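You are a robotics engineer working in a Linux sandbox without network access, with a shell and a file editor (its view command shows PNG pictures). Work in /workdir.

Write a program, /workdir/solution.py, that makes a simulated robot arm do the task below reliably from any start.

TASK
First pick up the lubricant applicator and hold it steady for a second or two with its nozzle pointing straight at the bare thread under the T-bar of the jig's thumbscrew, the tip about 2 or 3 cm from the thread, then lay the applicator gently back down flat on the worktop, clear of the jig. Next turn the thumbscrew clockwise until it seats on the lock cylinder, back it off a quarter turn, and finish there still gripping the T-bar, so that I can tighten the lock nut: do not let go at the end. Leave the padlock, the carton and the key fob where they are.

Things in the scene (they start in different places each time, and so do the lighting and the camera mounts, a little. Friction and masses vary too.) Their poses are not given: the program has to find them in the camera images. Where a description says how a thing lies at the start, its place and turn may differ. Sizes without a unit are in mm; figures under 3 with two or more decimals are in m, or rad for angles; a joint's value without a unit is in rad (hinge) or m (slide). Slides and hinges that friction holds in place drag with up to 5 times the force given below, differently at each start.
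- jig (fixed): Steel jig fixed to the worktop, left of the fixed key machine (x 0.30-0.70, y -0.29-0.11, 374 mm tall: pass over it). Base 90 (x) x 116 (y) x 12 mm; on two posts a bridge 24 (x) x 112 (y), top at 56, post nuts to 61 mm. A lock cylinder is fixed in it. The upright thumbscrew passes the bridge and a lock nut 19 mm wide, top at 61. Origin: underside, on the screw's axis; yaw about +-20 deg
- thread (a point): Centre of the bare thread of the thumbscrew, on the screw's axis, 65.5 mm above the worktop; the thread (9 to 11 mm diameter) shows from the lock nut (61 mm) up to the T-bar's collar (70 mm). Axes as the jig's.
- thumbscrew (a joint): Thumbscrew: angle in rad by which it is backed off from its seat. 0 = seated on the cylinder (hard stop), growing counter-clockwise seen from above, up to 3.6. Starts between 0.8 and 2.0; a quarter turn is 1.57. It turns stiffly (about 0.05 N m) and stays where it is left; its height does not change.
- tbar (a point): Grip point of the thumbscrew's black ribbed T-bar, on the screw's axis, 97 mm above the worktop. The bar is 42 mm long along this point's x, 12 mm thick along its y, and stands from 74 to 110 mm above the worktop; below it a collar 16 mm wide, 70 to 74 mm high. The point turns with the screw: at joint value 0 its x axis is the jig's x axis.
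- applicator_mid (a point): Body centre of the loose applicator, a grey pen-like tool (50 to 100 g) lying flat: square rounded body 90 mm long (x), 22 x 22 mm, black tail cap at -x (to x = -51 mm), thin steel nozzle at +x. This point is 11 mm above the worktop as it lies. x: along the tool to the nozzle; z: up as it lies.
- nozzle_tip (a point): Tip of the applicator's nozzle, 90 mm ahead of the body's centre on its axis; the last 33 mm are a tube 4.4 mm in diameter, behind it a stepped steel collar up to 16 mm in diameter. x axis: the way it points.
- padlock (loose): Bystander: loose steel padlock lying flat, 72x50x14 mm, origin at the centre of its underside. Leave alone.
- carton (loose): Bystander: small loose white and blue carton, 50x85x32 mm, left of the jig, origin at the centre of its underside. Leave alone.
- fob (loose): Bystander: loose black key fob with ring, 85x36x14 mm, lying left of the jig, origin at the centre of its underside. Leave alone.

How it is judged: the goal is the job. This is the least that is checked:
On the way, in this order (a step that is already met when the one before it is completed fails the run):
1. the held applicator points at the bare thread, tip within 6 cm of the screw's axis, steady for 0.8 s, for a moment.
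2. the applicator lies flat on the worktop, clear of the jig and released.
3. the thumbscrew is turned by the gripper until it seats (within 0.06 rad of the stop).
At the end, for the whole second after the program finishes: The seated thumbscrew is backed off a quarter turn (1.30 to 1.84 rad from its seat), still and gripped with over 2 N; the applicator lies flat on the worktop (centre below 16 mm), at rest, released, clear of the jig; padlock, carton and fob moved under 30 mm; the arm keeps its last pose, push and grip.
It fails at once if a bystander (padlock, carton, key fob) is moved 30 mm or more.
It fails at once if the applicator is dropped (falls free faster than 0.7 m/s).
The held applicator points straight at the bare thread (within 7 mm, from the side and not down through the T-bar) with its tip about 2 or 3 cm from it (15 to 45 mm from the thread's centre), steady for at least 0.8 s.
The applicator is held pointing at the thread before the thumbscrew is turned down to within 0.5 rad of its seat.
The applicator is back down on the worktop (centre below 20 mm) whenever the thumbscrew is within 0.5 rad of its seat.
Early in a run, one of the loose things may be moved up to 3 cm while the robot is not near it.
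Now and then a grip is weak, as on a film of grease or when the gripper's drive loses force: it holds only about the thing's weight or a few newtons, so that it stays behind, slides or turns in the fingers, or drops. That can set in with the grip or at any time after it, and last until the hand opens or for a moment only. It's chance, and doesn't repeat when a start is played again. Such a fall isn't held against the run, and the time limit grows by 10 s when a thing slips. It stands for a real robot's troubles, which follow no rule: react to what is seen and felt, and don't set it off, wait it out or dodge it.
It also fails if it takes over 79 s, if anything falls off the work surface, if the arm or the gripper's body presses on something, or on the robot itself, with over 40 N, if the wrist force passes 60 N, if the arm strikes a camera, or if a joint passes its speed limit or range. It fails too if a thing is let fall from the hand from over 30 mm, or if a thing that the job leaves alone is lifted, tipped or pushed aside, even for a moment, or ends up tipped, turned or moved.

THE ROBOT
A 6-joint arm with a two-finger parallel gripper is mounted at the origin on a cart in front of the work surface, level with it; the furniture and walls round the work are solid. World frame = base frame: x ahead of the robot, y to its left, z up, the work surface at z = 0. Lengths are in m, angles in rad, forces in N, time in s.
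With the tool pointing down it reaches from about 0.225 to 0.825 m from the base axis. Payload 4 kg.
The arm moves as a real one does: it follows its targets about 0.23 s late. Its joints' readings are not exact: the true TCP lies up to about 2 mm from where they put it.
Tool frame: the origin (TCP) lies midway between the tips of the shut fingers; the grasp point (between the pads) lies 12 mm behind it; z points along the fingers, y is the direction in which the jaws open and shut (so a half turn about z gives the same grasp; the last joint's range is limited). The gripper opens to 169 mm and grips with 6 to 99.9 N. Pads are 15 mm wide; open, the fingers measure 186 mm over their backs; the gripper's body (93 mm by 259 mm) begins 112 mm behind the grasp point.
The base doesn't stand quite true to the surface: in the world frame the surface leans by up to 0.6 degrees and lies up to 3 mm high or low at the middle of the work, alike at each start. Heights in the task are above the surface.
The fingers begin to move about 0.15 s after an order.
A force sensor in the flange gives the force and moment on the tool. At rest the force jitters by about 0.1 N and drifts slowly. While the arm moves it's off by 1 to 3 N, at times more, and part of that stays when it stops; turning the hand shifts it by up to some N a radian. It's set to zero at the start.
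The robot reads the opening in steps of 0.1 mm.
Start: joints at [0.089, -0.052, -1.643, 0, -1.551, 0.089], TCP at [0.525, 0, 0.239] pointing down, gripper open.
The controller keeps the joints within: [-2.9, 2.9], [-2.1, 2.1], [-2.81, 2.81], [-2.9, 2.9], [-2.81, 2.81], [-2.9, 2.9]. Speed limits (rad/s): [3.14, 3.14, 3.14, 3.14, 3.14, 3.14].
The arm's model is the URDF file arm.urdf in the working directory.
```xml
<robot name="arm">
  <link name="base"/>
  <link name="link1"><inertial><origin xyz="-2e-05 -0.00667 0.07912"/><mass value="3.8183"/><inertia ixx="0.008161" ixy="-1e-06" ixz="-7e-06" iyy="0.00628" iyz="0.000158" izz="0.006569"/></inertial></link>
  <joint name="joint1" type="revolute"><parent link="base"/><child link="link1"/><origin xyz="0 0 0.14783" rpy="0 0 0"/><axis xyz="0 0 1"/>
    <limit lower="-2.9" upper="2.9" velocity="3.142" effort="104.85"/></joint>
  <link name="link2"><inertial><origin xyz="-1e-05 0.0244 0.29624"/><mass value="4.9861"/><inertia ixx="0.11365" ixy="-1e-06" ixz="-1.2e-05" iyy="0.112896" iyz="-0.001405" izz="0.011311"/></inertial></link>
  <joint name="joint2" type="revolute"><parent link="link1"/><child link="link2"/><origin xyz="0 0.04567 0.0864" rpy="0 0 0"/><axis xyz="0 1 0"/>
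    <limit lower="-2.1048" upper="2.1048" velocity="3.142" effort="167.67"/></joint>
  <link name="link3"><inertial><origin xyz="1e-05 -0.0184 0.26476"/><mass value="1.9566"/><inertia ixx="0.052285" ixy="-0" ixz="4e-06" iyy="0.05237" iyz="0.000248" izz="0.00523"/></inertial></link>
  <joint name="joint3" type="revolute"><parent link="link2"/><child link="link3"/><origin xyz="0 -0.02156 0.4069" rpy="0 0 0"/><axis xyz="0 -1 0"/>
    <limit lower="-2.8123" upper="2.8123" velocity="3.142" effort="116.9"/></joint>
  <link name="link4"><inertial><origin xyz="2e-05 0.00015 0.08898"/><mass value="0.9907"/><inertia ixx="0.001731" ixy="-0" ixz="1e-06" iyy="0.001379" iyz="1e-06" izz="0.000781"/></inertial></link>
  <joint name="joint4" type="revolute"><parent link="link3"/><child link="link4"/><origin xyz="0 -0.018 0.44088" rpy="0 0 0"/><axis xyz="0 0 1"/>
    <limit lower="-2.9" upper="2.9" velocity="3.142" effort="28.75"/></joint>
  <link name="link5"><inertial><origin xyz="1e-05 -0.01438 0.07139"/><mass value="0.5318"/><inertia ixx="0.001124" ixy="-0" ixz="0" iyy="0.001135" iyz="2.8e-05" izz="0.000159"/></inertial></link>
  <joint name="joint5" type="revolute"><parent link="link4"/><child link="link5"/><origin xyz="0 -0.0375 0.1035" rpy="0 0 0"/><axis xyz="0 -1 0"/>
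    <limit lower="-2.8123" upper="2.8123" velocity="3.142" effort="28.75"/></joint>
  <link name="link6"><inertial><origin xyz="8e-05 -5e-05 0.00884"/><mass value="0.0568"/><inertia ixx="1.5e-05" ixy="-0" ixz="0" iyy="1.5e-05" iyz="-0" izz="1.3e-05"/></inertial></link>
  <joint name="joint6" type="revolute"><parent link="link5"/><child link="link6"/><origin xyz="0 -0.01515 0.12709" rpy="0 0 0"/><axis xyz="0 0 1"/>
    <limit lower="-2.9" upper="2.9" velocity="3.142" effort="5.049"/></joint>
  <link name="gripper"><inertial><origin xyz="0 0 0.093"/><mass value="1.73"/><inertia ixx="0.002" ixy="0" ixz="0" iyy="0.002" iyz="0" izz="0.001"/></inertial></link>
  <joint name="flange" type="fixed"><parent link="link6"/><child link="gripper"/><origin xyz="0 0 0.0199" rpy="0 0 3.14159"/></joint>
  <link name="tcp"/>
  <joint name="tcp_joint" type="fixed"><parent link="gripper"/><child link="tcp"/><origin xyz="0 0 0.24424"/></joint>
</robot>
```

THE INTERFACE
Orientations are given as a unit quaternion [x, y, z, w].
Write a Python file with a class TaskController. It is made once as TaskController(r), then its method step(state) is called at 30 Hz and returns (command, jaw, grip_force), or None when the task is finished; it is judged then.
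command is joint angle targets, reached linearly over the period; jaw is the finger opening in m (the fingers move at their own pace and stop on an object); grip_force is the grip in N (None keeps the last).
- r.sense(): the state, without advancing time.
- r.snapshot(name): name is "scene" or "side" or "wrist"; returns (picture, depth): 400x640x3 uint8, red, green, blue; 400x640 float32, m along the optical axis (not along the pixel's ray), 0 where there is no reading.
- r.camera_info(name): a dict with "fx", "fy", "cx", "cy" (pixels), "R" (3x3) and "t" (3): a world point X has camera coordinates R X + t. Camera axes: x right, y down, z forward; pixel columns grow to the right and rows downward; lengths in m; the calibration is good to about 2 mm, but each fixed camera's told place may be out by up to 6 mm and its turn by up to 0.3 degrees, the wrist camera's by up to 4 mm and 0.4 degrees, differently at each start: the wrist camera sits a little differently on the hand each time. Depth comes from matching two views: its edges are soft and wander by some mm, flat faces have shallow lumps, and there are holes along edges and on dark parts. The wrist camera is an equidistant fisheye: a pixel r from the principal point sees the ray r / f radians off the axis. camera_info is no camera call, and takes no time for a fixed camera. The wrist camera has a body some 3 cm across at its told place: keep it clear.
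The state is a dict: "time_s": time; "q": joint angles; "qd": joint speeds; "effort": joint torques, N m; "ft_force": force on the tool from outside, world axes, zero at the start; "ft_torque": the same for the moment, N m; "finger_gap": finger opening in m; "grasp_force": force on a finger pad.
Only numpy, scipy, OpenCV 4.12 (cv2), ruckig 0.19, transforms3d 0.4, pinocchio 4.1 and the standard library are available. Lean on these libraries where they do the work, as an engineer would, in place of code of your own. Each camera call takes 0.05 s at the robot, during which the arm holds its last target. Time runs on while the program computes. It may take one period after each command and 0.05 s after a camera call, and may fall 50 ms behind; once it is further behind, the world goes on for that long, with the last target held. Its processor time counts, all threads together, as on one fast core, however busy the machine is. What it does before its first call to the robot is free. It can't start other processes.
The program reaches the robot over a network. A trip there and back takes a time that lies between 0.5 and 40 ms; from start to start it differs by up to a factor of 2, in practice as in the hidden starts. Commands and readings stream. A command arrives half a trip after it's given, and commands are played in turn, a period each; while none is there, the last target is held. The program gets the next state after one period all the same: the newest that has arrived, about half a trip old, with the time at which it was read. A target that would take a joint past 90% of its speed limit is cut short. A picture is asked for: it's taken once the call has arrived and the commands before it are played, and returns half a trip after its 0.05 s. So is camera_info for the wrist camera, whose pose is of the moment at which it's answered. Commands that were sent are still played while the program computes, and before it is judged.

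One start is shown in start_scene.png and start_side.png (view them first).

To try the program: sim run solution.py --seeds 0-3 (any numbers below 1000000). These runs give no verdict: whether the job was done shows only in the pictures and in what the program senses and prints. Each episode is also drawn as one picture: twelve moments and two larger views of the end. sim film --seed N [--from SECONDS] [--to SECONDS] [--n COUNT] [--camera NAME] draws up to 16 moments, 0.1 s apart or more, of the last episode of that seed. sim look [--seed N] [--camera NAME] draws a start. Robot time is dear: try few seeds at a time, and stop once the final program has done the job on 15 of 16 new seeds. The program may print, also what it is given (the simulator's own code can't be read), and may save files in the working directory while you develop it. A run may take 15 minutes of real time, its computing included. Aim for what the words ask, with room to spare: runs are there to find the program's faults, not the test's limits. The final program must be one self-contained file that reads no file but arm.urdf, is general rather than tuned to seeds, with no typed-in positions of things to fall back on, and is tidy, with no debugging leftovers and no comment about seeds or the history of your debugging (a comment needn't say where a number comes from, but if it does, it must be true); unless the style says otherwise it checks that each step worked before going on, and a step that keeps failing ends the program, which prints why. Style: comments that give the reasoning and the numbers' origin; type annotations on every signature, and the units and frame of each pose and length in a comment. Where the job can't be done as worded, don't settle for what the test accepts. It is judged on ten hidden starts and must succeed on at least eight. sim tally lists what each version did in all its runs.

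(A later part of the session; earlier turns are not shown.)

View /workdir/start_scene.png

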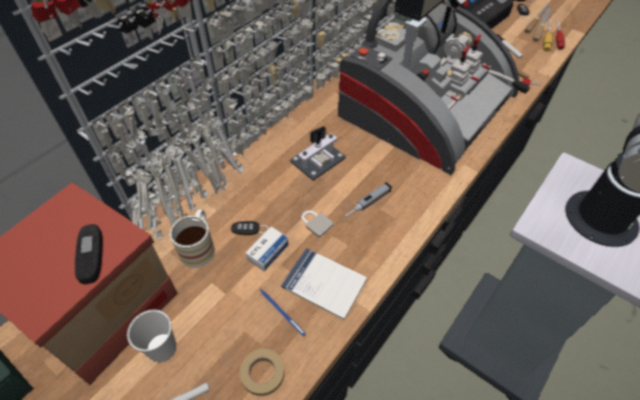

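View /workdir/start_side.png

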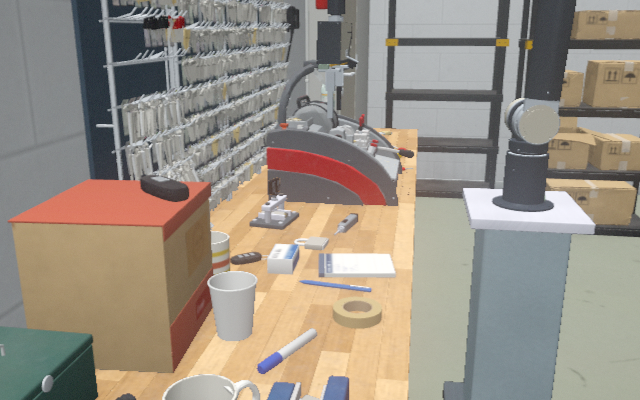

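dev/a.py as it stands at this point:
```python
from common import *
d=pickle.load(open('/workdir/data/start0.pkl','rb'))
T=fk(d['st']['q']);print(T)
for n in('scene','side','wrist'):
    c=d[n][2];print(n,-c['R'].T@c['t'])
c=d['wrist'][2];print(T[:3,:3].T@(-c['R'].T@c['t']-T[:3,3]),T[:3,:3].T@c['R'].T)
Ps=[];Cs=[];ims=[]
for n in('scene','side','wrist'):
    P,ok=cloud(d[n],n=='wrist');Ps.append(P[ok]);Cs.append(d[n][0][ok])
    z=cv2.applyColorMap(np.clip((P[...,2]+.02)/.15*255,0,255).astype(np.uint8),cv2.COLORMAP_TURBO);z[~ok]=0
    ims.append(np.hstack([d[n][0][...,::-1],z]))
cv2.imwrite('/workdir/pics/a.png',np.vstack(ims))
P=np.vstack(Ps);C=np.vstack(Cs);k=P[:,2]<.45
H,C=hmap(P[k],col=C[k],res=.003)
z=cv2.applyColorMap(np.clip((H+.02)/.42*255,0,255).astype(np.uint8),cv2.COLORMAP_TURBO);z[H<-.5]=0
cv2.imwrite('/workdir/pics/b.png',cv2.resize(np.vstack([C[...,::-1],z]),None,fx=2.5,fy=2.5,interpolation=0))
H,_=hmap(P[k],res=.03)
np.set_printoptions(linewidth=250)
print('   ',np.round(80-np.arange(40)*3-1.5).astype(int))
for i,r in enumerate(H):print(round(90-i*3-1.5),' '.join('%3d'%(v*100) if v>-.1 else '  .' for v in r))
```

Create /workdir/solution.py:
```python
"""Point the lubricant applicator at a jig's thread, lay it down, then set the thumbscrew.

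Everything is found with the wrist camera. Each move is checked beforehand against what that
camera has seen, and each step is checked afterwards by sight or by feel.

Units: m, rad, N, s throughout. Frames:
  world       the arm's base: x ahead, y left, z up. A "height" is above the measured worktop.
  tool        origin between the fingertips, z along the fingers, y along the jaws' travel.
  applicator  origin at the body's centre, x towards the nozzle, z up as it lies.
  jig         origin on the worktop on the screw's axis, y along the bridge.
Poses are pin.SE3. Point sets are N x 3 arrays. A box is a pair of corners (low, high).
"""
from __future__ import annotations

import itertools
from collections.abc import Callable, Generator, Iterable
from dataclasses import dataclass
from typing import Any

import cv2
import numpy as np
import pinocchio as pin
import ruckig
from scipy import ndimage
from scipy.optimize import least_squares
from scipy.spatial import cKDTree

Array = np.ndarray
Command = tuple[Array, float, float]  # joint targets (rad), jaw opening (m), grip (N)
Steps = Generator[Command, None, Any]  # a piece of behaviour, yielding one command a period
PERIOD = 1 / 30  # s

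# ---- The workcell's fixed furniture (world, m) ----
RACK_X = 0.749  # where the hand meets the key rack, found by touch: 2 cm before the keys
MACHINE_Y = 0.11  # the key machine's left side, from the task
BENCH = np.array([[0.27, 0.13, -0.02], [0.73, 0.58, 0.13]])  # box searched for the things
SURVEY = np.array([0.48, 0.32, 0.24])  # TCP position from which the camera sees that box

# ---- The hand (tool, m) ----
PAD_HALF_WIDTH = 0.0075
FINGER_THICKNESS = 0.0085  # (186 mm over the backs - 169 mm opening) / 2
PAD_LENGTH = 0.070  # measured in the wrist camera's depth, like the finger's root in hand_boxes
# 259 mm long, from 124 mm behind the tips. It is not centred in x: the depth shows its front
# at 38 mm, and its back touches things at 63 mm.
BODY = np.array([[-0.063, -0.130, -0.245], [0.040, 0.130, -0.124]])
CAMERA_HALF_SIZE = 0.020  # a 3 cm body whose place is known to 4 mm
JAW_WIDE = 0.120  # opening that keeps the fingers out of the view of what lies under them

# ---- The jig (jig frame, m; from the task, but the clamp is measured in the depth) ----
BASE_HALF = np.array([0.045, 0.058])
BASE_TOP, BRIDGE_TOP, THREAD_HEIGHT, TBAR_TOP = 0.012, 0.056, 0.0655, 0.110
TBAR_THICKNESS = 0.012
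JIG_BOXES = np.array([
    [[-0.045, -0.058, 0.0], [0.045, 0.058, 0.015]],  # base with its bolt heads
    [[-0.035, -0.024, 0.0], [0.035, 0.024, 0.034]],  # lock cylinder in its clamp
    [[-0.012, -0.056, 0.0], [0.012, 0.056, 0.061]],  # posts, bridge and nuts
    [[-0.022, -0.022, 0.070], [0.022, 0.022, 0.110]],  # all that the T-bar can sweep
])

# ---- The applicator (applicator frame, m; from the task) ----
HALF_WIDTH, TAIL_X, TIP_X = 0.011, -0.051, 0.090
APPLICATOR_BOXES = np.array([
    [[TAIL_X, -0.011, -0.011], [0.057, 0.011, 0.011]],  # body and collar
    [[0.057, -0.003, -0.003], [TIP_X, 0.003, 0.003]],  # tube
])

# ---- How the job is done ----
TIP_DISTANCE = 0.028  # m from the thread's centre, so 23 mm from its surface
AIM_TOLERANCE = 0.003  # m: keeps the aim on the 9 mm of thread that show
HOLD_TIME = 1.6  # s: "a second or two"
APPLICATOR_GRIP = 25.0  # N on a thing that weighs 1 N at most
TBAR_GRIP = 45.0  # N: over the pads' 15 mm it holds 0.67 N m; the screw drags 0.25 at most
SEAT_TORQUE = 0.22  # N m above the screw's drag: firm, yet within what the grip holds
TBAR_PIVOT = 0.100  # m, height at which the tool's axis crosses the screw's
TBAR_REACH = 0.009  # m from there to the fingertips: the pads cover the bar's top 19 mm
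BUMP_FORCE = 25.0  # N: the sensor's offset alone shifts by up to 14 N in a half turn
ATTEMPTS = 5  # for each half of the job


class StepFailed(Exception):
    """A check failed; the message says which."""


# ------------------------------------------------------------------------------------------
# Geometry
# ------------------------------------------------------------------------------------------

HAND_DOWN = np.diag([1.0, -1.0, -1.0])  # tool axes in the world, pointing down at yaw 0


def wrap(angle: float, period: float = 2 * np.pi) -> float:
    """The equivalent angle nearest to zero."""
    return (angle + period / 2) % period - period / 2


def level_pose(position: Iterable[float], yaw: float) -> pin.SE3:
    """An upright frame at a position, turned by yaw about z."""
    return pin.SE3(pin.rpy.rpyToMatrix(0.0, 0.0, yaw), np.array(position, float))


def axis_pose(position: Array, axis: Array, up: Array) -> pin.SE3:
    """A frame at a position with its x along axis and its z as near to up as can be."""
    x = axis / np.linalg.norm(axis)
    y = np.cross(up, x)
    y /= np.linalg.norm(y)
    return pin.SE3(np.column_stack([x, y, np.cross(x, y)]), np.array(position, float))


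def heading(pose: pin.SE3) -> float:
    """Direction of a frame's x axis seen from above."""
    return float(np.arctan2(pose.rotation[1, 0], pose.rotation[0, 0]))


def shifted(pose: pin.SE3, offset: Iterable[float]) -> pin.SE3:
    """A pose moved by an offset given in its parent frame."""
    return pin.SE3(pose.rotation, pose.translation + np.array(offset, float))


def withdrawn(tcp: pin.SE3, distance: float) -> pin.SE3:
    """A hand pose moved back along the fingers."""
    return shifted(tcp, -distance * tcp.rotation[:, 2])


def to_local(pose: pin.SE3, points: Array) -> Array:
    """Points in a pose's parent frame, expressed in the pose's own."""
    return (points - pose.translation) @ pose.rotation


def to_parent(pose: pin.SE3, points: Array) -> Array:
    """Points in a pose's own frame, expressed in its parent's."""
    return points @ pose.rotation.T + pose.translation


def box_distance(points: Array, boxes: Iterable[Array]) -> Array:
    """Signed distance from each point to the nearest box (negative inside), in one frame."""
    nearest = np.full(len(points), np.inf)
    for low, high in boxes:
        x, y, z = np.maximum(low - points, points - high).T
        outside = np.sqrt(np.maximum(x, 0) ** 2 + np.maximum(y, 0) ** 2 + np.maximum(z, 0) ** 2)
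        nearest = np.minimum(nearest, outside + np.minimum(np.maximum(x, np.maximum(y, z)), 0))
    return nearest


def box_corners(boxes: Iterable[Array]) -> Array:
    """The eight corners of each box."""
    return np.array([corner for box in boxes for corner in itertools.product(*box.T)])


def hand_boxes(gap: float) -> Array:
    """The fingers (first four boxes) and the body at a jaw opening, in the tool frame."""
    inner = gap / 2
    finger = np.array([
        [[-PAD_HALF_WIDTH, inner, -PAD_LENGTH], [PAD_HALF_WIDTH, inner + FINGER_THICKNESS, 0]],
        [[-0.013, inner, BODY[1, 2]], [0.013, inner + 0.015, -PAD_LENGTH]],
    ])
    return np.vstack([finger, np.sort(finger * [1, -1, 1], axis=1), [BODY]])


def thinned(points: Array, cell: float) -> Array:
    """One point for each occupied cube of the given size."""
    keys = np.floor(points / cell).astype(np.int64) @ [1 << 40, 1 << 20, 1]
    return points[np.unique(keys, return_index=True)[1]]


def hand_coordinates(tcp: pin.SE3) -> Array:
    """A hand pose as (x, y, z, yaw, lean about x, lean about y), in the world.

    Joint 6 can't turn through the yaw that faces the arm's base, so yaw is unwrapped about
    the opposite one. Interpolating these numbers then always turns the possible way round.
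    """
    lean = pin.Quaternion.FromTwoVectors(HAND_DOWN[2], tcp.rotation[:, 2].copy()).matrix()
    upright = lean.T @ tcp.rotation
    outward = np.arctan2(tcp.translation[1], tcp.translation[0])
    yaw = outward + wrap(np.arctan2(upright[1, 0], upright[0, 0]) - outward)
    return np.r_[tcp.translation, yaw, pin.log3(lean)[:2]]


def hand_pose(coordinates: Array) -> pin.SE3:
    """The inverse of hand_coordinates."""
    lean = pin.exp3(np.r_[coordinates[4:], 0.0])
    return pin.SE3(lean @ pin.rpy.rpyToMatrix(0.0, 0.0, coordinates[3]) @ HAND_DOWN,
                   coordinates[:3].copy())


class Arm:
    """Kinematics of the TCP in the world frame."""

    def __init__(self) -> None:
        self.model = pin.buildModelFromUrdf("arm.urdf")
        self.data = self.model.createData()
        self.frame = self.model.getFrameId("tcp")

    def pose(self, q: Array) -> pin.SE3:
        pin.framesForwardKinematics(self.model, self.data, q)
        return self.data.oMf[self.frame].copy()

    def solve(self, tcp: pin.SE3, q: Array) -> Array | None:
        """Joint angles near q for a pose, by Newton's method; None if out of range."""
        for _ in range(30):
            error = pin.log6(self.pose(q).actInv(tcp)).vector
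            if np.abs(error).max() < 1e-6:
                return q if np.all(np.abs(q) < self.model.upperPositionLimit - 0.03) else None
            jacobian = pin.computeFrameJacobian(self.model, self.data, q, self.frame)
            step = np.linalg.solve(jacobian, error)
            q = q + step / max(1.0, np.abs(step).max() / 0.4)  # short steps keep the elbow up
        return None

    def reaches(self, tcp: pin.SE3, q: Array) -> bool:
        """Whether a pose can be had in the posture of q, with wrist range left to correct it."""
        x, y, _, yaw = hand_coordinates(tcp)[:4]
        outward = np.arctan2(y, x)
        solution = self.solve(tcp, np.r_[outward, q[1:5], outward - yaw])
        return solution is not None and abs(solution[5]) < 2.8


# ------------------------------------------------------------------------------------------
# Seeing
# ------------------------------------------------------------------------------------------

class WristCamera:
    """The equidistant fisheye on the hand. mount is its pose in the tool frame."""

    def __init__(self, info: dict[str, Any], tcp: pin.SE3) -> None:
        self.focal = np.array([info["fx"], info["fy"]])  # pixels
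        self.centre = np.array([info["cx"], info["cy"]])  # pixels
        self.mount = tcp.actInv(pin.SE3(np.array(info["R"]), np.array(info["t"])).inverse())
        angles = (np.dstack(np.meshgrid(np.arange(640), np.arange(400))) - self.centre) / self.focal
        off_axis = np.linalg.norm(angles, axis=2, keepdims=True) + 1e-9
        self.rays = np.dstack([angles * np.tan(off_axis) / off_axis, np.ones((400, 640))])

    def project(self, points: Array) -> Array:
        """Pixel (column, row) of points given in the camera's frame."""
        radius = np.linalg.norm(points[..., :2], axis=-1, keepdims=True) + 1e-9
        angles = points[..., :2] / radius * np.arctan2(radius, points[..., 2:])
        return self.centre + self.focal * angles

    def calibrate(self, depth: Array, gap: float) -> None:
        """Correct the mount across the fingers, from a depth picture with the jaws open.

        The told place is out by up to 4 mm, but the pads' inner and front faces are flat,
        in view, and exactly known in the tool frame.
        """
        points = to_parent(self.mount, self.rays[depth > 0] * depth[depth > 0, None])
        points = points[(np.abs(points[:, 2] + PAD_LENGTH / 2) < 0.022)
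                        & (np.abs(points[:, 0]) < 0.016)]
        errors = []
        for side in (1, -1):
            x, y = points[:, 0], side * points[:, 1] - gap / 2
            x, y = x[np.abs(y) < 0.012], y[np.abs(y) < 0.012]
            if len(x) < 100:
                raise StepFailed("the wrist camera does not show the fingers")
            front, inner = np.percentile(x, 80), np.percentile(y, 25)
            for _ in range(3):  # each face is taken from 2 mm beyond the edge they share
                front = np.median(x[(y > inner + 0.002) & (x > front - 0.002)])
                inner = np.median(y[(x < front - 0.002) & (y < inner + 0.002)])
            errors.append([front - PAD_HALF_WIDTH, side * inner, 0.0])
        error = np.mean(errors, axis=0)
        if not np.linalg.norm(error) < 0.010:
            raise StepFailed("the fingers are not where the wrist camera should see them")
        self.mount = shifted(self.mount, -error)


class View:
    """One wrist picture as world points, less the hand, with their heights and pixels."""

    def __init__(self, camera: WristCamera, picture: Array, depth: Array, tcp: pin.SE3,
                 gap: float) -> None:
        self.camera, self.tcp, self.eye = camera, tcp, tcp * camera.mount
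        # Red minus blue is high on the wooden worktop and near zero on steel, grey and black.
        self.warmth = picture[..., 0].astype(np.float32) - picture[..., 2]
        # Soft depth edges trail false points behind every outline. Only pixels about as near
        # as their nearest neighbour are kept; nothing nearer than 12 cm is anything but hand.
        nearest = cv2.erode(np.where(depth > 0, depth, np.float32(9)), np.ones((5, 5), np.uint8))
        keep = (depth > 0.12) & (depth < 0.8) & (depth - nearest < 0.02 * depth)
        points = to_parent(camera.mount, camera.rays[keep] * depth[keep, None])
        is_hand = points[:, 2] < 0.012
        is_hand[is_hand] = box_distance(points[is_hand], hand_boxes(gap)) < np.where(
            np.abs(points[is_hand, 1]) > gap / 2 - 0.003, 0.010, 0.003)
        self.pixels = np.argwhere(keep)[~is_hand]
        self.points = to_parent(tcp, points[~is_hand])
        self.on_bench = np.all((self.points > BENCH[0]) & (self.points < BENCH[1]), axis=1)
        self.plane = self._fit_worktop()
        self.heights = self.points[:, 2] - self.worktop(self.points)

    def _fit_worktop(self) -> Array:
        """(a, b, c) of z = a x + b y + c: the worktop is most of what lies near z = 0."""
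        points = self.points[self.on_bench & (np.abs(self.points[:, 2]) < 0.015)][::5]
        if len(points) < 300:
            raise StepFailed("the worktop is not in view")
        design = np.c_[points[:, :2], np.ones(len(points))]
        plane = np.array([0.0, 0.0, np.median(points[:, 2])])
        for band in (0.005, 0.003, 0.002, 0.002):  # the depth's noise is about 1 mm
            near = np.abs(design @ plane - points[:, 2]) < band
            plane = np.linalg.lstsq(design[near], points[near, 2], rcond=None)[0]
        return plane

    def worktop(self, points: Array) -> Array:
        """World z of the worktop under world points."""
        return points[..., :2] @ self.plane[:2] + self.plane[2]

    def obstacles(self, applicator: pin.SE3 | None) -> Array:
        """World points of all that stands on the bench, but for the applicator and the rack."""
        x, y, _ = self.points.T
        points = self.points[(self.heights > 0.005) & (x > BENCH[0, 0]) & (x < RACK_X)
                             & (y > 0.0) & (y < BENCH[1, 1])]
        if applicator is not None:
            points = points[box_distance(to_local(applicator, points), APPLICATOR_BOXES) > 0.007]
        points = thinned(points, 0.004)
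        # Real surfaces are dense; a point without three neighbours is a stray depth reading.
        return points[cKDTree(points).query(points, k=4)[0][:, 3] < 0.008]


def find_jig(view: View) -> pin.SE3:
    """The jig's world pose: the T-bar is the tallest thing on the bench, over the bridge."""
    tall = view.points[view.on_bench & (np.abs(view.heights - TBAR_TOP) < 0.006), :2]
    bridge_level = view.points[view.on_bench & (np.abs(view.heights - BRIDGE_TOP) < 0.003), :2]
    while len(tall) >= 20:
        densest = tall[np.argmax(cKDTree(tall).query_ball_point(tall, 0.025, return_length=True))]
        together = np.linalg.norm(tall - densest, axis=1) < 0.045
        centre, tall = tall[together].mean(axis=0), tall[~together]
        bridge = bridge_level[np.linalg.norm(bridge_level - centre, axis=1) < 0.07]
        if len(bridge) < 100:
            continue
        across = np.linalg.eigh(np.cov(bridge.T))[1][:, 0]
        yaw = wrap(np.arctan2(across[1], across[0]), np.pi)
        jig = refine_jig(view, level_pose([*centre, 0.0], yaw))
        if jig is not None:
            return jig
    raise StepFailed("the jig is not to be seen")


def refine_jig(view: View, guess: pin.SE3) -> pin.SE3 | None:
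    """The jig's world pose from the base's outline on the wood; None if too little shows.

    Colour edges are sharp, whereas the depth's edges wander by some mm.
    """
    long_side = [(BASE_HALF[0], y, 1, 0) for y in np.linspace(-0.052, 0.052, 27)]
    short_side = [(x, BASE_HALF[1], 0, 1) for x in np.linspace(-0.04, 0.04, 21) if abs(x) > 0.018]
    half = np.array(long_side + short_side)  # jig frame: point and outward normal
    outline = np.vstack([half, -half])
    pose = np.r_[guess.translation[:2], heading(guess)]
    for search in (0.009, 0.004, 0.003):
        turn = pin.rpy.rpyToMatrix(0.0, 0.0, pose[2])[:2, :2]
        levers, normals = outline[:, :2] @ turn.T, outline[:, 2:] @ turn.T
        edge = pose[:2] + levers
        # Where the camera sees the base's side, the outline is its lower edge.
        side_seen = np.sum((view.eye.translation[:2] - edge) * normals, axis=1) > 0
        z = view.worktop(edge) + np.where(side_seen, 0.0, BASE_TOP)
        offsets = np.linspace(-search, search, 25)
        samples = (np.c_[edge, z][:, None]
                   + np.c_[normals, np.zeros(len(z))][:, None] * offsets[:, None])
        pixels = view.camera.project(to_local(view.eye, samples))
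        warmth = ndimage.map_coordinates(view.warmth, [pixels[..., 1], pixels[..., 0]], order=1)
        weight = np.maximum(np.diff(warmth, axis=1), 0) ** 2
        found = weight @ (offsets[1:] + offsets[:-1]) / 2 / (weight.sum(axis=1) + 1e-9)
        seen = warmth[:, -1] - warmth[:, 0] > 30
        if seen.sum() < 25:
            return None
        # Unknowns: x, y, yaw, and how much blur has grown or shrunk the whole outline.
        design = np.c_[normals, levers[:, 0] * normals[:, 1] - levers[:, 1] * normals[:, 0],
                       np.ones(len(z))][seen]
        fit = least_squares(lambda step: design @ step - found[seen], np.zeros(4),
                            loss="soft_l1", f_scale=0.0003, x_scale=0.001)
        pose += fit.x[:3]
    agreeing = np.abs(outline[seen][np.abs(fit.fun) < 0.001, 2:]).sum(axis=0)
    if agreeing[0] < 20 or agreeing[1] < 7 or abs(fit.x[3]) > 0.002:
        return None
    return level_pose([*pose[:2], view.worktop(pose)], pose[2])


def find_screw_angle(view: View, jig: pin.SE3) -> float:
    """How far the thumbscrew is backed off (good to about 0.05), from the T-bar's top."""
    points = to_local(jig, view.points[np.abs(view.heights - TBAR_TOP) < 0.006])[:, :2]
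    points = points[np.linalg.norm(points, axis=1) < 0.030]
    if len(points) < 30:
        raise StepFailed("the T-bar is not to be seen")
    along = np.linalg.eigh(np.cov(points.T))[1][:, 1]
    # The bar looks the same after a half turn, but it is only ever between 0 and 2.0.
    return 1.0 + wrap(np.arctan2(along[1], along[0]) - 1.0, np.pi)


def applicator_distance(points: Array) -> Array:
    """Signed distance to the applicator's surface of points in its frame."""
    rounding = 0.004  # of the body's edges, measured in the depth
    core = np.array([[TAIL_X, -HALF_WIDTH, -HALF_WIDTH], [0.045, HALF_WIDTH, HALF_WIDTH]])
    distance = box_distance(points, [core + [[rounding], [-rounding]]]) - rounding
    radial = np.hypot(points[:, 1], points[:, 2])
    for end, radius in ((0.051, 0.008), (0.057, 0.005), (TIP_X, 0.0022)):  # collar, step, tube
        axial = np.maximum(0.040 - points[:, 0], points[:, 0] - end)
        distance = np.minimum(distance, np.maximum(axial, radial - radius))
    return distance


def fit_applicator(points: Array, guesses: Iterable[pin.SE3]) -> tuple[pin.SE3, int]:
    """Fit the applicator to points. Returns its pose in their frame, and how many it explains.

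    Only the two ends fix its place along its own axis, so that is searched, not iterated.
    """
    points = thinned(points, 0.002)

    def misfit(pose: pin.SE3) -> float:
        return float(np.sum(np.minimum(applicator_distance(to_local(pose, points)) ** 2, 0.003**2)))

    def slide(poses: Iterable[pin.SE3], offsets: Array) -> pin.SE3:
        return min((shifted(pose, offset * pose.rotation[:, 0])
                    for pose in poses for offset in offsets), key=misfit)

    def residuals(step: Array) -> Array:
        moved = to_local(pin.exp6(step), near)
        # The rounded section says little about roll, so a weak spring holds it.
        return np.r_[applicator_distance(moved), 0.01 * step[3]]

    pose = slide(guesses, np.arange(-0.036, 0.037, 0.003))
    for gate in (0.008, 0.004):
        near = to_local(pose, points)
        near = near[np.abs(applicator_distance(near)) < gate]
        if len(near) < 40:
            return pose, 0
        step = least_squares(residuals, np.zeros(6), loss="soft_l1", f_scale=0.001,
                             x_scale=[0.001] * 3 + [0.03] * 3, max_nfev=12).x
        pose = slide([pose * pin.exp6(step)], np.arange(-0.006, 0.0061, 0.001))
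    return pose, int(np.sum(np.abs(applicator_distance(to_local(pose, points))) < 0.002))


def principal_pose(points: Array, up: Array) -> pin.SE3:
    """First guess at the applicator's pose from points on its upper face, in their frame."""
    pose = axis_pose(points.mean(axis=0), np.linalg.eigh(np.cov(points.T))[1][:, 2], up)
    return shifted(pose, -(HALF_WIDTH - 0.001) * pose.rotation[:, 2])


def loose_points(view: View, jig: pin.SE3) -> Array:
    """Mask of a view's points that stand on the bench and are no part of the jig."""
    loose = view.on_bench & (view.heights > 0.006)
    loose[loose] = box_distance(to_local(jig, view.points[loose]), JIG_BOXES) > 0.004
    return loose


def find_applicator(view: View, jig: pin.SE3) -> pin.SE3:
    """World pose of the applicator, lying flat or propped up on something."""
    loose = loose_points(view, jig)
    high = loose & (view.heights > 0.0175)  # above padlock and fob (14 mm), below its top (22)
    mask = np.zeros((400, 640), np.uint8)
    mask[tuple(view.pixels[high].T)] = 1
    labels = cv2.connectedComponents(cv2.dilate(mask, np.ones((3, 3), np.uint8)))[1]
    labels = labels[tuple(view.pixels[high].T)]
    best, best_count = None, 150  # its upper face alone gives over 300 points 2 mm apart
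    for label in np.flatnonzero(np.bincount(labels) > 150):
        patch = view.points[high][labels == label]
        guess = principal_pose(patch, np.array([0.0, 0.0, 1.0]))
        length, width, _ = np.ptp(np.percentile(to_local(guess, patch), [1, 99], axis=0), axis=0)
        if not (0.070 < length < 0.150 and 0.010 < width < 0.034):
            continue
        around = to_local(guess, view.points[loose])
        near = (np.abs(around[:, 0]) < 0.12) & (np.hypot(around[:, 1], around[:, 2]) < 0.018)
        pose, count = fit_applicator(view.points[loose][near],
                                     [guess, guess * level_pose([0, 0, 0], np.pi)])
        if count > best_count:
            best, best_count = pose, count
    if best is None:
        raise StepFailed("the applicator is not to be seen")
    return axis_pose(best.translation, best.rotation[:, 0], np.array([0.0, 0.0, 1.0]))


def find_held_applicator(view: View, jig: pin.SE3, expected: pin.SE3) -> pin.SE3 | None:
    """The applicator's pose in the tool frame; None if it is not between the fingers."""
    up = np.array([0.0, 0.0, -1.0])
    points = to_local(view.tcp, view.points[loose_points(view, jig)])
    points = points[(np.abs(points[:, 1]) < 0.016) & (np.linalg.norm(points, axis=1) < 0.13)]
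    body = points[(np.abs(points[:, 1]) < 0.007) & (np.linalg.norm(points, axis=1) < 0.040)]
    if len(body) < 60:
        return None
    guess = principal_pose(body, up)
    if guess.rotation[:, 0] @ expected.rotation[:, 0] < 0:
        guess = guess * level_pose([0, 0, 0], np.pi)
    pose, count = fit_applicator(points, [expected, guess])
    return axis_pose(pose.translation, pose.rotation[:, 0], up) if count > 120 else None


def aim_error(applicator: pin.SE3, jig: pin.SE3) -> tuple[float, float]:
    """How far the nozzle's line misses the thread's centre, and how far ahead of the tip it is."""
    thread = to_local(applicator, jig.translation + [0, 0, THREAD_HEIGHT])
    return float(np.hypot(thread[1], thread[2])), float(thread[0] - TIP_X)


# ------------------------------------------------------------------------------------------
# Planning
# ------------------------------------------------------------------------------------------

@dataclass
class Room:
    """The space left for the hand: obstacle points (world) and the rack."""

    points: Array
    camera: Array  # the wrist camera's position in the tool frame

    def distance(self, pose: pin.SE3, boxes: Array) -> float:
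        """Clearance of boxes carried by a frame at a world pose; beyond 4 cm it is not exact."""
        corners = to_parent(pose, box_corners(boxes))
        low, high = corners.min(axis=0) - 0.04, corners.max(axis=0) + 0.04
        near = self.points[np.all((self.points > low) & (self.points < high), axis=1)]
        return min(RACK_X - corners[:, 0].max(),
                   box_distance(to_local(pose, near), boxes).min(initial=0.04))

    def for_body(self, tcp: pin.SE3) -> float:
        camera = self.camera + [[-CAMERA_HALF_SIZE], [CAMERA_HALF_SIZE]]
        return self.distance(tcp, np.array([BODY, camera]))

    def for_fingers(self, tcp: pin.SE3, gap: float) -> float:
        return self.distance(tcp, hand_boxes(gap)[:4])

    def for_hand(self, tcp: pin.SE3, gap: float, held: pin.SE3 | None) -> float:
        """Clearance of the whole hand and of the applicator, if it is held (tool frame)."""
        load = np.inf if held is None else self.distance(tcp * held, APPLICATOR_BOXES)
        return min(self.for_body(tcp), self.for_fingers(tcp, gap), load)


def plan_route(room: Room, start: pin.SE3, goal: pin.SE3, gap: float,
               held: pin.SE3 | None) -> list[pin.SE3]:
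    """World waypoints to a goal: up, across at the lowest height with room, and down.

    Staying low means that an applicator which slips has little way to fall.
    """
    for margin, height, detour in itertools.product(
            (0.015, 0.006), (0.0, 0.09, 0.14, 0.19, 0.25), (False, True)):
        ends = [hand_coordinates(pose) for pose in (start, goal)]
        for end in ends:
            end[2] = max(end[2], height)
        if detour:  # by way of the middle of the bench, where the hand can turn freely
            ends.insert(1, np.r_[SURVEY[:2], np.mean(ends, axis=0)[2:]])
        crossing = [hand_pose(point) for a, b in itertools.pairwise(ends)
                    for point in np.linspace(a, b, 14)]
        # The two ends were chosen with margins of their own, which may be smaller.
        needed = min(margin, room.for_body(start) - 0.002, room.for_body(goal) - 0.002)
        if all(room.for_body(pose) > needed and room.for_hand(pose, gap, held) > min(
                margin, room.for_body(pose) - 1e-6) for pose in crossing):
            return [hand_pose(end) for end in ends] + [goal]
    raise StepFailed("there is no clear way for the hand")


def plan_grasp(room: Room, applicator: pin.SE3,
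               reaches: Callable[[pin.SE3], bool]) -> tuple[pin.SE3, float]:
    """World pose and jaw opening for taking the applicator across its body.

    Best is square on, at its centre of mass, with the nozzle under the camera. The hand
    shifts, leans or turns round only as far as the machine, the jig or joint 6 demand.
    """
    def awkwardness(option: tuple[float, float, float, float]) -> float:
        flip, shift, pitch, roll = option
        return 0.5 * flip / np.pi + abs(shift) / 0.04 + 2 * abs(pitch) + 5 * abs(roll)

    options = sorted(itertools.product(
        (0.0, np.pi), (0.0, 0.01, -0.01, 0.02, -0.02, -0.03), (0.0, 0.15, -0.15, 0.3, -0.3),
        (0.0, 0.07, -0.07, 0.14, -0.14, 0.25, -0.25, 0.35, -0.35)), key=awkwardness)
    for body_margin, finger_margin in ((0.010, 0.004), (0.005, 0.001)):
        for flip, shift, pitch, roll in options:
            # The lowest corner of the fingertips stays 5 mm above the worktop: the camera's
            # height on the hand is known to 4 mm.
            rise = 0.005 + PAD_HALF_WIDTH * abs(np.sin(pitch)) + 0.020 * abs(np.sin(roll))
            tcp = applicator * pin.SE3(pin.rpy.rpyToMatrix(roll, pitch, flip) @ HAND_DOWN,
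                                       np.array([shift, 0.0, rise - HALF_WIDTH]))
            if room.for_body(tcp) < body_margin or not reaches(tcp):
                continue
            for gap in (0.044, 0.037, 0.032):
                if room.for_fingers(tcp, gap) > finger_margin:
                    return tcp, gap
    raise StepFailed("there is no room to grip the applicator")


def aiming_pose(jig: pin.SE3, bearing: float, distance: float) -> pin.SE3:
    """World pose of the applicator, level, its tip a distance from the thread's centre."""
    return (jig * level_pose([0, 0, THREAD_HEIGHT], bearing)
            * level_pose([-TIP_X - distance, 0, 0], 0.0))


def plan_bearing(room: Room, jig: pin.SE3, held: pin.SE3,
                 reaches: Callable[[pin.SE3], bool]) -> float:
    """Direction to aim in (jig frame): across the bridge, where the thread stands free.

    A bearing over bare worktop is preferred, so that a slip can't hit a bystander.
    """
    others = room.points[box_distance(to_local(jig, room.points), JIG_BOXES) > 0.008]
    footprints = cKDTree(others[:, :2])
    axis = np.outer(np.linspace(TAIL_X - 0.03, TIP_X, 12), [1, 0, 0])
    costs = {}
    for bearing in np.linspace(-0.9, 0.9, 13):
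        near, far = (aiming_pose(jig, bearing, TIP_DISTANCE + back) for back in (0.0, 0.03))
        if all(room.for_body(tcp) > 0.015 and reaches(tcp)
               for tcp in (near * held.inverse(), far * held.inverse())):
            spare = footprints.query(to_parent(near, axis)[:, :2])[0].min()
            costs[bearing] = abs(bearing) + 30 * max(0.0, 0.05 - spare)
    if not costs:
        raise StepFailed("there is no room to aim at the thread")
    return min(costs, key=costs.get)


def plan_resting_place(room: Room, jig: pin.SE3, now: pin.SE3, held: pin.SE3, front_edge: float,
                       reaches: Callable[[pin.SE3], bool]) -> pin.SE3:
    """The nearest bare place to lay the applicator (world, at z = 0) from its pose now."""
    places = np.array(list(itertools.product(
        np.arange(front_edge + 0.06, 0.60, 0.02), np.arange(MACHINE_Y + 0.10, 0.45, 0.02),
        heading(now) + np.linspace(-1.6, 1.6, 9))))
    effort = (np.linalg.norm(places[:, :2] - now.translation[:2], axis=1)
              + 0.06 * np.abs(places[:, 2] - heading(now)))
    places = places[np.argsort(effort)]
    directions = np.c_[np.cos(places[:, 2]), np.sin(places[:, 2])]
    axes = places[:, None, :2] + directions[:, None] * np.linspace(TAIL_X, TIP_X, 8)[:, None]
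    spare = cKDTree(room.points[:, :2]).query(axes, distance_upper_bound=0.06)[0].min(axis=1)
    allowed = ((axes[..., 0].min(axis=1) > front_edge + 0.035)
               & (np.linalg.norm(places[:, :2] - jig.translation[:2], axis=1) > 0.14))
    for margin in (0.050, 0.035):  # from its axis; the opened fingers take 30 mm
        for x, y, yaw in places[allowed & (spare > margin)]:
            tcp = level_pose([x, y, HALF_WIDTH], yaw) * held.inverse()
            if room.for_body(tcp) > 0.015 and reaches(tcp):
                return level_pose([x, y, 0.0], yaw)
    raise StepFailed("there is no bare place to lay the applicator")


def tbar_pose(jig: pin.SE3, lean: Array, angle: float) -> pin.SE3:
    """World pose of the hand on the T-bar at a screw angle, leaning by a rotation about x, y.

    The jaws' travel is kept square to the bar, so the bar lies along the pads however the
    hand leans.
    """
    z = pin.exp3(np.r_[lean, 0.0]) @ HAND_DOWN[2]
    y = np.cross(z, (jig * level_pose([0, 0, 0], angle)).rotation[:, 0])
    y /= np.linalg.norm(y)
    return pin.SE3(np.column_stack([np.cross(y, z), y, z]),
                   jig.translation + [0, 0, TBAR_PIVOT] + TBAR_REACH * z)


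def plan_lean(room: Room, jig: pin.SE3, angle: float,
              reaches: Callable[[pin.SE3], bool]) -> Array:
    """The least lean with which the hand's long body can turn between rack and machine."""
    sweep = np.linspace(max(angle, np.pi / 2) + 0.08, -0.12, 14)
    # About -y the hand leans away from the rack, about -x away from the machine.
    leans = sorted(itertools.product(-np.arange(0, 0.4, 0.04), -np.arange(0, 0.6, 0.02)),
                   key=lambda lean: np.hypot(*lean))
    tall = Room(room.points[room.points[:, 2] > TBAR_TOP + 0.015], room.camera)
    for margin in (0.008, 0.004):
        for lean in map(np.array, leans):
            if (all(tall.for_body(tbar_pose(jig, lean, at)) > margin for at in sweep)
                    and all(reaches(tbar_pose(jig, lean, at)) for at in sweep[[0, -1]])):
                return lean
    raise StepFailed("there is no room to turn the T-bar")


# ------------------------------------------------------------------------------------------
# The job
# ------------------------------------------------------------------------------------------

class TaskController:
    """Runs the job as one generator, which yields a command each period."""

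    def __init__(self, r: Any) -> None:
        cv2.setNumThreads(1)
        self.robot = r
        self.arm = Arm()
        self.state: dict[str, Any] = r.sense()
        self.q = np.array(self.state["q"], float)  # the last joint targets
        self.jaw, self.grip = float(self.state["finger_gap"]), APPLICATOR_GRIP
        self.camera = WristCamera(r.camera_info("wrist"), self.arm.pose(self.q))
        self.room = Room(np.empty((0, 3)), self.camera.mount.translation.copy())
        self.surveyed = np.empty((0, 3))  # obstacle points of the last survey, world
        self.front_edge = np.nan  # world x of the worktop's front edge
        self.jig = pin.SE3.Identity()  # world; set by the first survey
        self.screw_angle = np.nan  # as last seen or felt
        self.held: pin.SE3 | None = None  # the applicator in the tool frame, while gripped
        self.aimed = False
        self.seat: float | None = None  # the screw angle at which the seat was felt
        self.job = self.run()

    def step(self, state: dict[str, Any]) -> Command | None:
        self.state = state
        return next(self.job, None)

    def say(self, text: str) -> None:
        print(f"{self.state['time_s']:5.1f} s  {text}")

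    def run(self) -> Steps:
        try:
            self.camera.calibrate(self.robot.snapshot("wrist")[1], self.state["finger_gap"])
            # The fingertips start only 3 cm above the key machine's side: rise, then cross.
            yield from self.move(shifted(self.target, [0, 0, 0.05]))
            yield from self.move(hand_pose(np.r_[SURVEY + [0, 0, 0.02], 0, 0, 0]))
            yield from self.persist(self.use_applicator)
            yield from self.persist(self.set_thumbscrew)
            self.say("done: holding the T-bar a quarter turn from its seat")
        except StepFailed as failure:
            self.say(f"giving up: {failure}")

    def persist(self, attempt: Callable[[], Steps]) -> Steps:
        """Repeat half of the job until it passes its checks; each attempt starts by looking."""
        for remaining in reversed(range(ATTEMPTS)):
            try:
                return (yield from attempt())
            except StepFailed as failure:
                if not remaining:
                    raise
                self.say(f"trying again: {failure}")

    # ---- Moving ----

    @property
    def target(self) -> pin.SE3:
        """World pose of the TCP as last commanded."""
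        return self.arm.pose(self.q)

    @property
    def tcp(self) -> pin.SE3:
        """World pose of the TCP as last read."""
        return self.arm.pose(np.asarray(self.state["q"]))

    def reaches(self, tcp: pin.SE3) -> bool:
        return self.arm.reaches(tcp, self.q)

    def wait(self, duration: float, until: Callable[[], bool] = lambda: False) -> Steps:
        """Hold the targets for a time, or until a condition is met; returns whether it was."""
        for _ in range(round(duration / PERIOD)):
            yield self.q, self.jaw, self.grip
            if until():
                return True
        return False

    def settle(self) -> Steps:
        """Wait for the arm, which follows 0.23 s late, to come to rest."""
        yield from self.wait(0.3)
        yield from self.wait(0.7, lambda: np.abs(self.state["qd"]).max() < 0.006)

    def follow(self, path: Callable[[float], pin.SE3], rate: float, ramp: float,
               stop: Callable[[], bool] = lambda: False) -> Steps:
        """Run along a path of world poses from 0 to 1; returns whether stop cut it short.

        rate is the top speed in paths a second, ramp about the time taken to reach it.
        """
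        request, trajectory = ruckig.InputParameter(1), ruckig.Trajectory(1)
        request.target_position, request.max_velocity = [1.0], [rate]
        request.max_acceleration, request.max_jerk = [rate / ramp], [3 * rate / ramp**2]
        ruckig.Ruckig(1).calculate(request, trajectory)
        force = np.array(self.state["ft_force"])
        for time in np.arange(PERIOD, trajectory.duration + PERIOD, PERIOD):
            q = self.arm.solve(path(trajectory.at_time(time)[0][0]), self.q)
            if q is None:
                raise StepFailed("the arm can't reach along its path")
            self.q = q
            yield self.q, self.jaw, self.grip
            bumped = np.linalg.norm(self.state["ft_force"] - force) > BUMP_FORCE
            if bumped or stop():
                self.q = np.array(self.state["q"], float)  # the targets ran ahead: take it back
                if bumped:
                    yield from self.settle()
                    raise StepFailed("the hand met something")
                return True
        return False

    def move(self, goal: pin.SE3, speed: float = 0.35, ramp: float = 0.3,
             stop: Callable[[], bool] = lambda: False) -> Steps:
        """Move in a straight line to a world pose; returns whether stop cut it short."""
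        start = hand_coordinates(self.target)
        change = hand_coordinates(goal) - start
        # Turning at 1.7 and leaning at 0.8 rad/s keeps the joints well under their 3.14.
        duration = max(np.linalg.norm(change[:3]) / speed, abs(change[3]) / 1.7,
                       np.linalg.norm(change[4:]) / 0.8)
        if duration * speed < 0.0002:
            return False
        return (yield from self.follow(lambda s: hand_pose(start + s * change), 1 / duration,
                                       ramp, stop))

    def travel(self, goal: pin.SE3) -> Steps:
        """Go to a world pose by a clear route, more gently with the applicator, and settle."""
        speed, ramp = (0.35, 0.3) if self.held is None else (0.22, 0.35)
        gap = self.jaw if self.held is None else self.state["finger_gap"]
        for waypoint in plan_route(self.room, self.target, goal, gap, self.held):
            yield from self.move(waypoint, speed, ramp)
        yield from self.settle()

    def feel_towards(self, goal: pin.SE3, speed: float, limit: float) -> Steps:
        """Creep from rest to a world pose; stop, and return True, if it resists by limit (N)."""
        direction = goal.translation - self.target.translation
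        direction /= np.linalg.norm(direction)
        rest = np.array(self.state["ft_force"])

        def resists() -> bool:
            return (rest - self.state["ft_force"]) @ direction > limit

        if (yield from self.move(goal, speed, 0.15, resists)):
            return True
        touched = yield from self.wait(0.4, resists)  # the arm is still on its way
        if touched:
            self.q = np.array(self.state["q"], float)
        return touched

    def open_jaws(self, gap: float) -> Steps:
        self.jaw = gap
        if not (yield from self.wait(2.5, lambda: abs(self.state["finger_gap"] - gap) < 0.002)):
            raise StepFailed("the fingers do not open")

    def close_jaws(self, grip: float) -> Steps:
        """Close until the fingers have stood still for 0.2 s."""
        self.jaw, self.grip = 0.0, grip
        yield from self.wait(0.2)  # they start 0.15 s late
        for _ in range(10):
            gap = self.state["finger_gap"]
            yield from self.wait(0.2)
            if abs(self.state["finger_gap"] - gap) < 0.0004:
                break

    def grip_is_weak(self) -> bool:
        return self.state["grasp_force"] < 0.4 * self.grip

    def look(self) -> View:
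        """A wrist picture, taken with the arm at rest."""
        picture, depth = self.robot.snapshot("wrist")
        self.state = self.robot.sense()
        return View(self.camera, picture, depth, self.tcp, self.state["finger_gap"])

    def update_jig(self, view: View) -> None:
        """Take the jig's place from this view if it shows: errors common to a view cancel."""
        jig = refine_jig(view, self.jig)
        if jig is not None and np.linalg.norm(jig.translation - self.jig.translation) < 0.008:
            self.jig = jig

    # ---- The applicator ----

    def use_applicator(self) -> Steps:
        """Pick the applicator up, aim it and lay it down, carrying on from how things stand."""
        if self.held is not None:  # a new grip is the cure for a bad one
            yield from self.lay_down()
        applicator = yield from self.survey()
        if not self.aimed or not self.is_laid_down(applicator):
            yield from self.pick_up(applicator)
            if not self.aimed:
                yield from self.aim()
            yield from self.lay_down()
            yield from self.settle()
            view = self.look()
            applicator = find_applicator(view, self.jig)
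            self.room.points = np.vstack([self.surveyed, view.obstacles(None)])
            if not self.is_laid_down(applicator):
                raise StepFailed("the applicator does not lie flat and clear of the jig")
        self.say("the applicator lies flat on the worktop, clear of the jig")

    def is_laid_down(self, applicator: pin.SE3) -> bool:
        """Whether the applicator at a world pose is flat and over 2 cm from the jig."""
        axis = to_local(self.jig, to_parent(
            applicator, np.outer(np.linspace(TAIL_X, TIP_X, 15), [1, 0, 0])))
        return bool(np.abs(axis[:, 2] - HALF_WIDTH).max() < 0.005
                    and box_distance(axis, JIG_BOXES).min() > HALF_WIDTH + 0.02)

    def survey(self) -> Steps:
        """Look over the whole bench; returns the applicator's world pose."""
        if self.target.translation[2] < 0.13:  # out from among the things, before opening wide
            yield from self.move(shifted(self.target, [0, 0, 0.14 - self.target.translation[2]]))
        self.jaw = max(self.jaw, JAW_WIDE)
        failure = None
        for aside in (0.0, 0.06, -0.05):  # a finger or the jig may hide it from the first place
            yield from self.travel(hand_pose(np.r_[SURVEY + [0, aside, 0], 0, 0, 0]))
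            view = self.look()
            try:
                self.jig = find_jig(view)
                self.screw_angle = find_screw_angle(view, self.jig)
                applicator = find_applicator(view, self.jig)
            except StepFailed as unseen:
                failure = unseen
                continue
            self.room.points = self.surveyed = view.obstacles(applicator)
            self.front_edge = np.percentile(
                view.points[view.on_bench & (np.abs(view.heights) < 0.003), 0], 0.5)
            self.say(f"jig at {self.jig.translation[:2].round(3)}, yaw {heading(self.jig):.2f}, "
                     f"screw at {self.screw_angle:.2f}; applicator at "
                     f"{applicator.translation.round(3)}, yaw {heading(applicator):.2f}")
            return applicator
        raise failure

    def pick_up(self, applicator: pin.SE3) -> Steps:
        """Grip the applicator, seen at a world pose, and lift it to the thread's height."""
        # Look again from above it: that is more exact, and things may have been moved since.
        self.jaw = JAW_WIDE
        for _ in range(3):
            grasp, gap = plan_grasp(self.room, applicator, self.reaches)
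            yield from self.travel(shifted(grasp, [0, 0, 0.13 - grasp.translation[2]]))
            view = self.look()
            before, applicator = applicator, find_applicator(view, self.jig)
            self.room.points = np.vstack([self.surveyed, view.obstacles(applicator)])
            if np.linalg.norm(applicator.translation - before.translation) < 0.008:
                break
        grasp, gap = plan_grasp(self.room, applicator, self.reaches)
        self.jaw = gap
        yield from self.travel(shifted(grasp, [0, 0, 0.13 - grasp.translation[2]]))
        yield from self.open_jaws(gap)
        yield from self.move(shifted(grasp, [0, 0, 0.024]))  # the tips just above its top
        yield from self.settle()
        if (yield from self.feel_towards(grasp, 0.025, 6.0)):
            yield from self.move(shifted(self.target, [0, 0, 0.002]))
            if self.target.translation[2] > grasp.translation[2] + 0.010:
                raise StepFailed("a finger came down on something")
        yield from self.close_jaws(APPLICATOR_GRIP)
        if abs(self.state["finger_gap"] - 2 * HALF_WIDTH) > 0.006 or self.grip_is_weak():
            yield from self.open_jaws(gap)
            raise StepFailed("the fingers got no firm hold of the applicator")
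        self.held = self.tcp.actInv(applicator)
        yield from self.move(shifted(self.target, [0, 0, THREAD_HEIGHT - HALF_WIDTH]), 0.15)
        yield from self.settle()
        self.check_hold()
        self.say("holding the applicator")

    def check_hold(self) -> View:
        """Measure the applicator in the hand, and fail if the grip has not kept it in place."""
        view = self.look()
        before = self.held
        if self.state["finger_gap"] < 0.002:  # less than even the nozzle's tube
            self.held = None
            raise StepFailed("the applicator slipped out of the fingers")
        seen = find_held_applicator(view, self.jig, before)
        if seen is None:
            raise StepFailed("the applicator is not seen in the fingers")
        self.held = seen
        ends = np.array([[TAIL_X, 0, 0], [TIP_X, 0, 0]])
        if np.linalg.norm(to_parent(seen, ends) - to_parent(before, ends), axis=1).max() > 0.010:
            raise StepFailed("the applicator slid or turned in the fingers")
        if self.grip_is_weak():
            raise StepFailed("the grip on the applicator went weak")
        return view

    def aim(self) -> Steps:
        """Point the nozzle at the thread, and hold still while pictures confirm the aim."""
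        bearing = plan_bearing(self.room, self.jig, self.held, self.reaches)

        def hand_at(distance: float) -> pin.SE3:
            return aiming_pose(self.jig, bearing, distance) * self.held.inverse()

        yield from self.travel(hand_at(TIP_DISTANCE + 0.03))
        self.update_jig(self.check_hold())
        for _ in range(4):
            yield from self.move(hand_at(TIP_DISTANCE), 0.08)
            yield from self.settle()
            since = self.state["time_s"]
            while True:
                view = self.check_hold()
                self.update_jig(view)
                miss, distance = aim_error(view.tcp * self.held, self.jig)
                if miss > AIM_TOLERANCE or abs(distance - TIP_DISTANCE) > 0.005:
                    break
                if self.state["time_s"] - since > HOLD_TIME:
                    self.aimed = True
                    self.say(f"held the aim: {miss * 1000:.1f} mm off the thread's centre, "
                             f"tip {distance * 1000:.0f} mm from it")
                    return
                yield from self.wait(0.3)
        raise StepFailed("the nozzle does not stay on the thread")

    def lay_down(self) -> Steps:
        """Lower the applicator onto bare worktop until it is felt to rest, let go and rise."""
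        carried = self.target * self.held
        if aim_error(carried, self.jig)[1] < TIP_DISTANCE + 0.02 and aim_error(
                carried, self.jig)[0] < 0.03:  # first back the nozzle away from the screw
            away = level_pose([0, 0, 0], heading(carried)).rotation[:, 0]
            yield from self.move(shifted(self.target, -0.03 * away), 0.12)
        # The hand levels an applicator that has turned in it, but leans 0.5 rad at most.
        axis = self.held.rotation[:, 0].copy()
        axis[2] = np.clip(axis[2], -0.55 * abs(axis[0]), 0.55 * abs(axis[0]))
        level = axis_pose(self.held.translation, axis, np.array([0.0, 0.0, -1.0]))
        place = plan_resting_place(self.room, self.jig, self.target * level, level,
                                   self.front_edge, self.reaches)
        yield from self.travel(
            shifted(place, [0, 0, self.jig.translation[2] + THREAD_HEIGHT]) * level.inverse())
        view = self.look()
        seen = find_held_applicator(view, self.jig, self.held)
        if self.state["finger_gap"] > 0.002:
            yield from self.lower_to_worktop(view, self.held if seen is None else seen)
        self.held = None
        yield from self.open_jaws(0.044)
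        yield from self.move(shifted(self.target, [0, 0, 0.14 - self.target.translation[2]]))
        self.jaw = JAW_WIDE

    def lower_to_worktop(self, view: View, held: pin.SE3) -> Steps:
        """Go straight down until the applicator (held: tool frame) or a fingertip touches."""
        load = to_parent(view.tcp * held, box_corners(APPLICATOR_BOXES))
        tips = to_parent(view.tcp, box_corners(hand_boxes(self.state["finger_gap"])))
        drop = min(np.min(points[:, 2] - view.worktop(points)) for points in (load, tips))
        landing = shifted(view.tcp, [0, 0, -drop])
        yield from self.move(shifted(landing, [0, 0, min(0.005, drop)]), 0.12)
        yield from self.settle()
        # The arm is stiff (some 9 N/mm) and late, so only 7 mm/s makes a soft landing.
        if not (yield from self.feel_towards(shifted(landing, [0, 0, -0.008]), 0.007, 3.0)):
            self.say("felt no worktop under the applicator, 8 mm below where it was seen")
        yield from self.wait(0.2)

    # ---- The thumbscrew ----

    def set_thumbscrew(self) -> Steps:
        """Grip the T-bar, seat the screw unless that is done, and back it off a quarter turn."""
        if self.jaw == 0.0:  # still on the bar after a failed attempt
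            self.screw_angle = self.felt_angle()
            yield from self.open_jaws(0.050)
            yield from self.move(withdrawn(self.target, 0.05))
        lean = plan_lean(self.room, self.jig, self.screw_angle, self.reaches)
        yield from self.grip_tbar(lean)
        if self.seat is None:
            yield from self.seat_screw(lean)
        yield from self.turn(lean, self.seat + np.pi / 2, 1.0)
        yield from self.settle()
        yield from self.wait(0.4, self.tbar_is_loose)
        if self.tbar_is_loose():
            raise StepFailed("the grip on the T-bar did not last")
        self.say(f"backed off {self.felt_angle() - self.seat:.2f} rad, "
                 f"gripping with {self.state['grasp_force']:.0f} N")

    def felt_angle(self) -> float:
        """The screw's angle, going by the pads: the bar is square to the jaws' travel."""
        jaws = self.jig.rotation.T @ self.tcp.rotation[:, 1]
        return float(np.arctan2(jaws[0], -jaws[1]))

    def tbar_is_loose(self) -> bool:
        """Whether the grip is weak, or the bar lags and wedges the pads apart (15 mm a rad)."""
        roll = np.arcsin(abs(self.tcp.rotation[2, 1]))
        # Rolled pads hold the bar slantwise, between its top and their own tips.
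        snug = TBAR_THICKNESS * np.cos(roll) + 2 * (TBAR_TOP - TBAR_PIVOT) * np.sin(roll)
        return self.grip_is_weak() or not -0.005 < self.state["finger_gap"] - snug < 0.003

    def grip_tbar(self, lean: Array) -> Steps:
        """Measure the jig and the bar from just above them, come down on the bar and close."""
        self.jaw = JAW_WIDE
        yield from self.travel(withdrawn(tbar_pose(self.jig, lean, self.screw_angle), 0.065))
        view = self.look()
        self.update_jig(view)
        self.screw_angle = find_screw_angle(view, self.jig)
        grasp = tbar_pose(self.jig, lean, self.screw_angle)
        self.jaw = 0.036
        yield from self.move(withdrawn(grasp, 0.030))
        yield from self.open_jaws(self.jaw)
        yield from self.settle()
        if (yield from self.feel_towards(grasp, 0.04, 8.0)):
            yield from self.move(withdrawn(grasp, 0.065))
            raise StepFailed("a finger came down on the T-bar")
        yield from self.close_jaws(TBAR_GRIP)
        if self.tbar_is_loose():
            raise StepFailed("the fingers got no firm hold of the T-bar")
        self.say(f"gripping the T-bar at {self.screw_angle:.2f} rad, "
                 f"leaning {np.degrees(np.linalg.norm(lean)):.0f} deg")

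    def turn(self, lean: Array, goal: float, speed: float,
             stop: Callable[[], bool] = lambda: False) -> Steps:
        """Turn the gripped bar to a screw angle; returns whether stop cut it short."""
        start = self.screw_angle
        stopped = yield from self.follow(
            lambda s: tbar_pose(self.jig, lean, start + s * (goal - start)),
            speed / max(abs(goal - start), 0.01), 0.3, lambda: self.tbar_is_loose() or stop())
        self.screw_angle = self.felt_angle() if stopped else goal
        if self.tbar_is_loose():
            yield from self.settle()
            raise StepFailed("the T-bar slipped in the fingers")
        return stopped

    def seat_screw(self, lean: Array) -> Steps:
        """Turn clockwise until the torque rises above the screw's drag."""
        def twist() -> float:  # N m about the fingers; positive resists a clockwise turn
            return float(-self.tcp.rotation[:, 2] @ self.state["ft_torque"])

        # The seat is where the bar lines up with the jig. Go briskly to 0.25 rad short of
        # that, learning the drag, then creep.
        torques = [twist()]

        def record() -> bool:
            torques.append(twist())
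            return False

        yield from self.turn(lean, min(0.25, self.screw_angle), 1.0, record)
        drag = float(np.median(torques[len(torques) // 2:]))
        if not (yield from self.turn(lean, -0.25, 0.22, lambda: twist() > drag + SEAT_TORQUE)):
            raise StepFailed("the thumbscrew's seat was not felt")
        if abs(self.screw_angle) > 0.15:
            raise StepFailed("the thumbscrew stuck short of where its seat should be")
        self.seat = self.screw_angle
        self.say(f"seated at {self.seat:.3f} rad from the jig's x: "
                 f"{twist():.2f} N m against a drag of {drag:.2f}")
        yield from self.wait(0.2)
```

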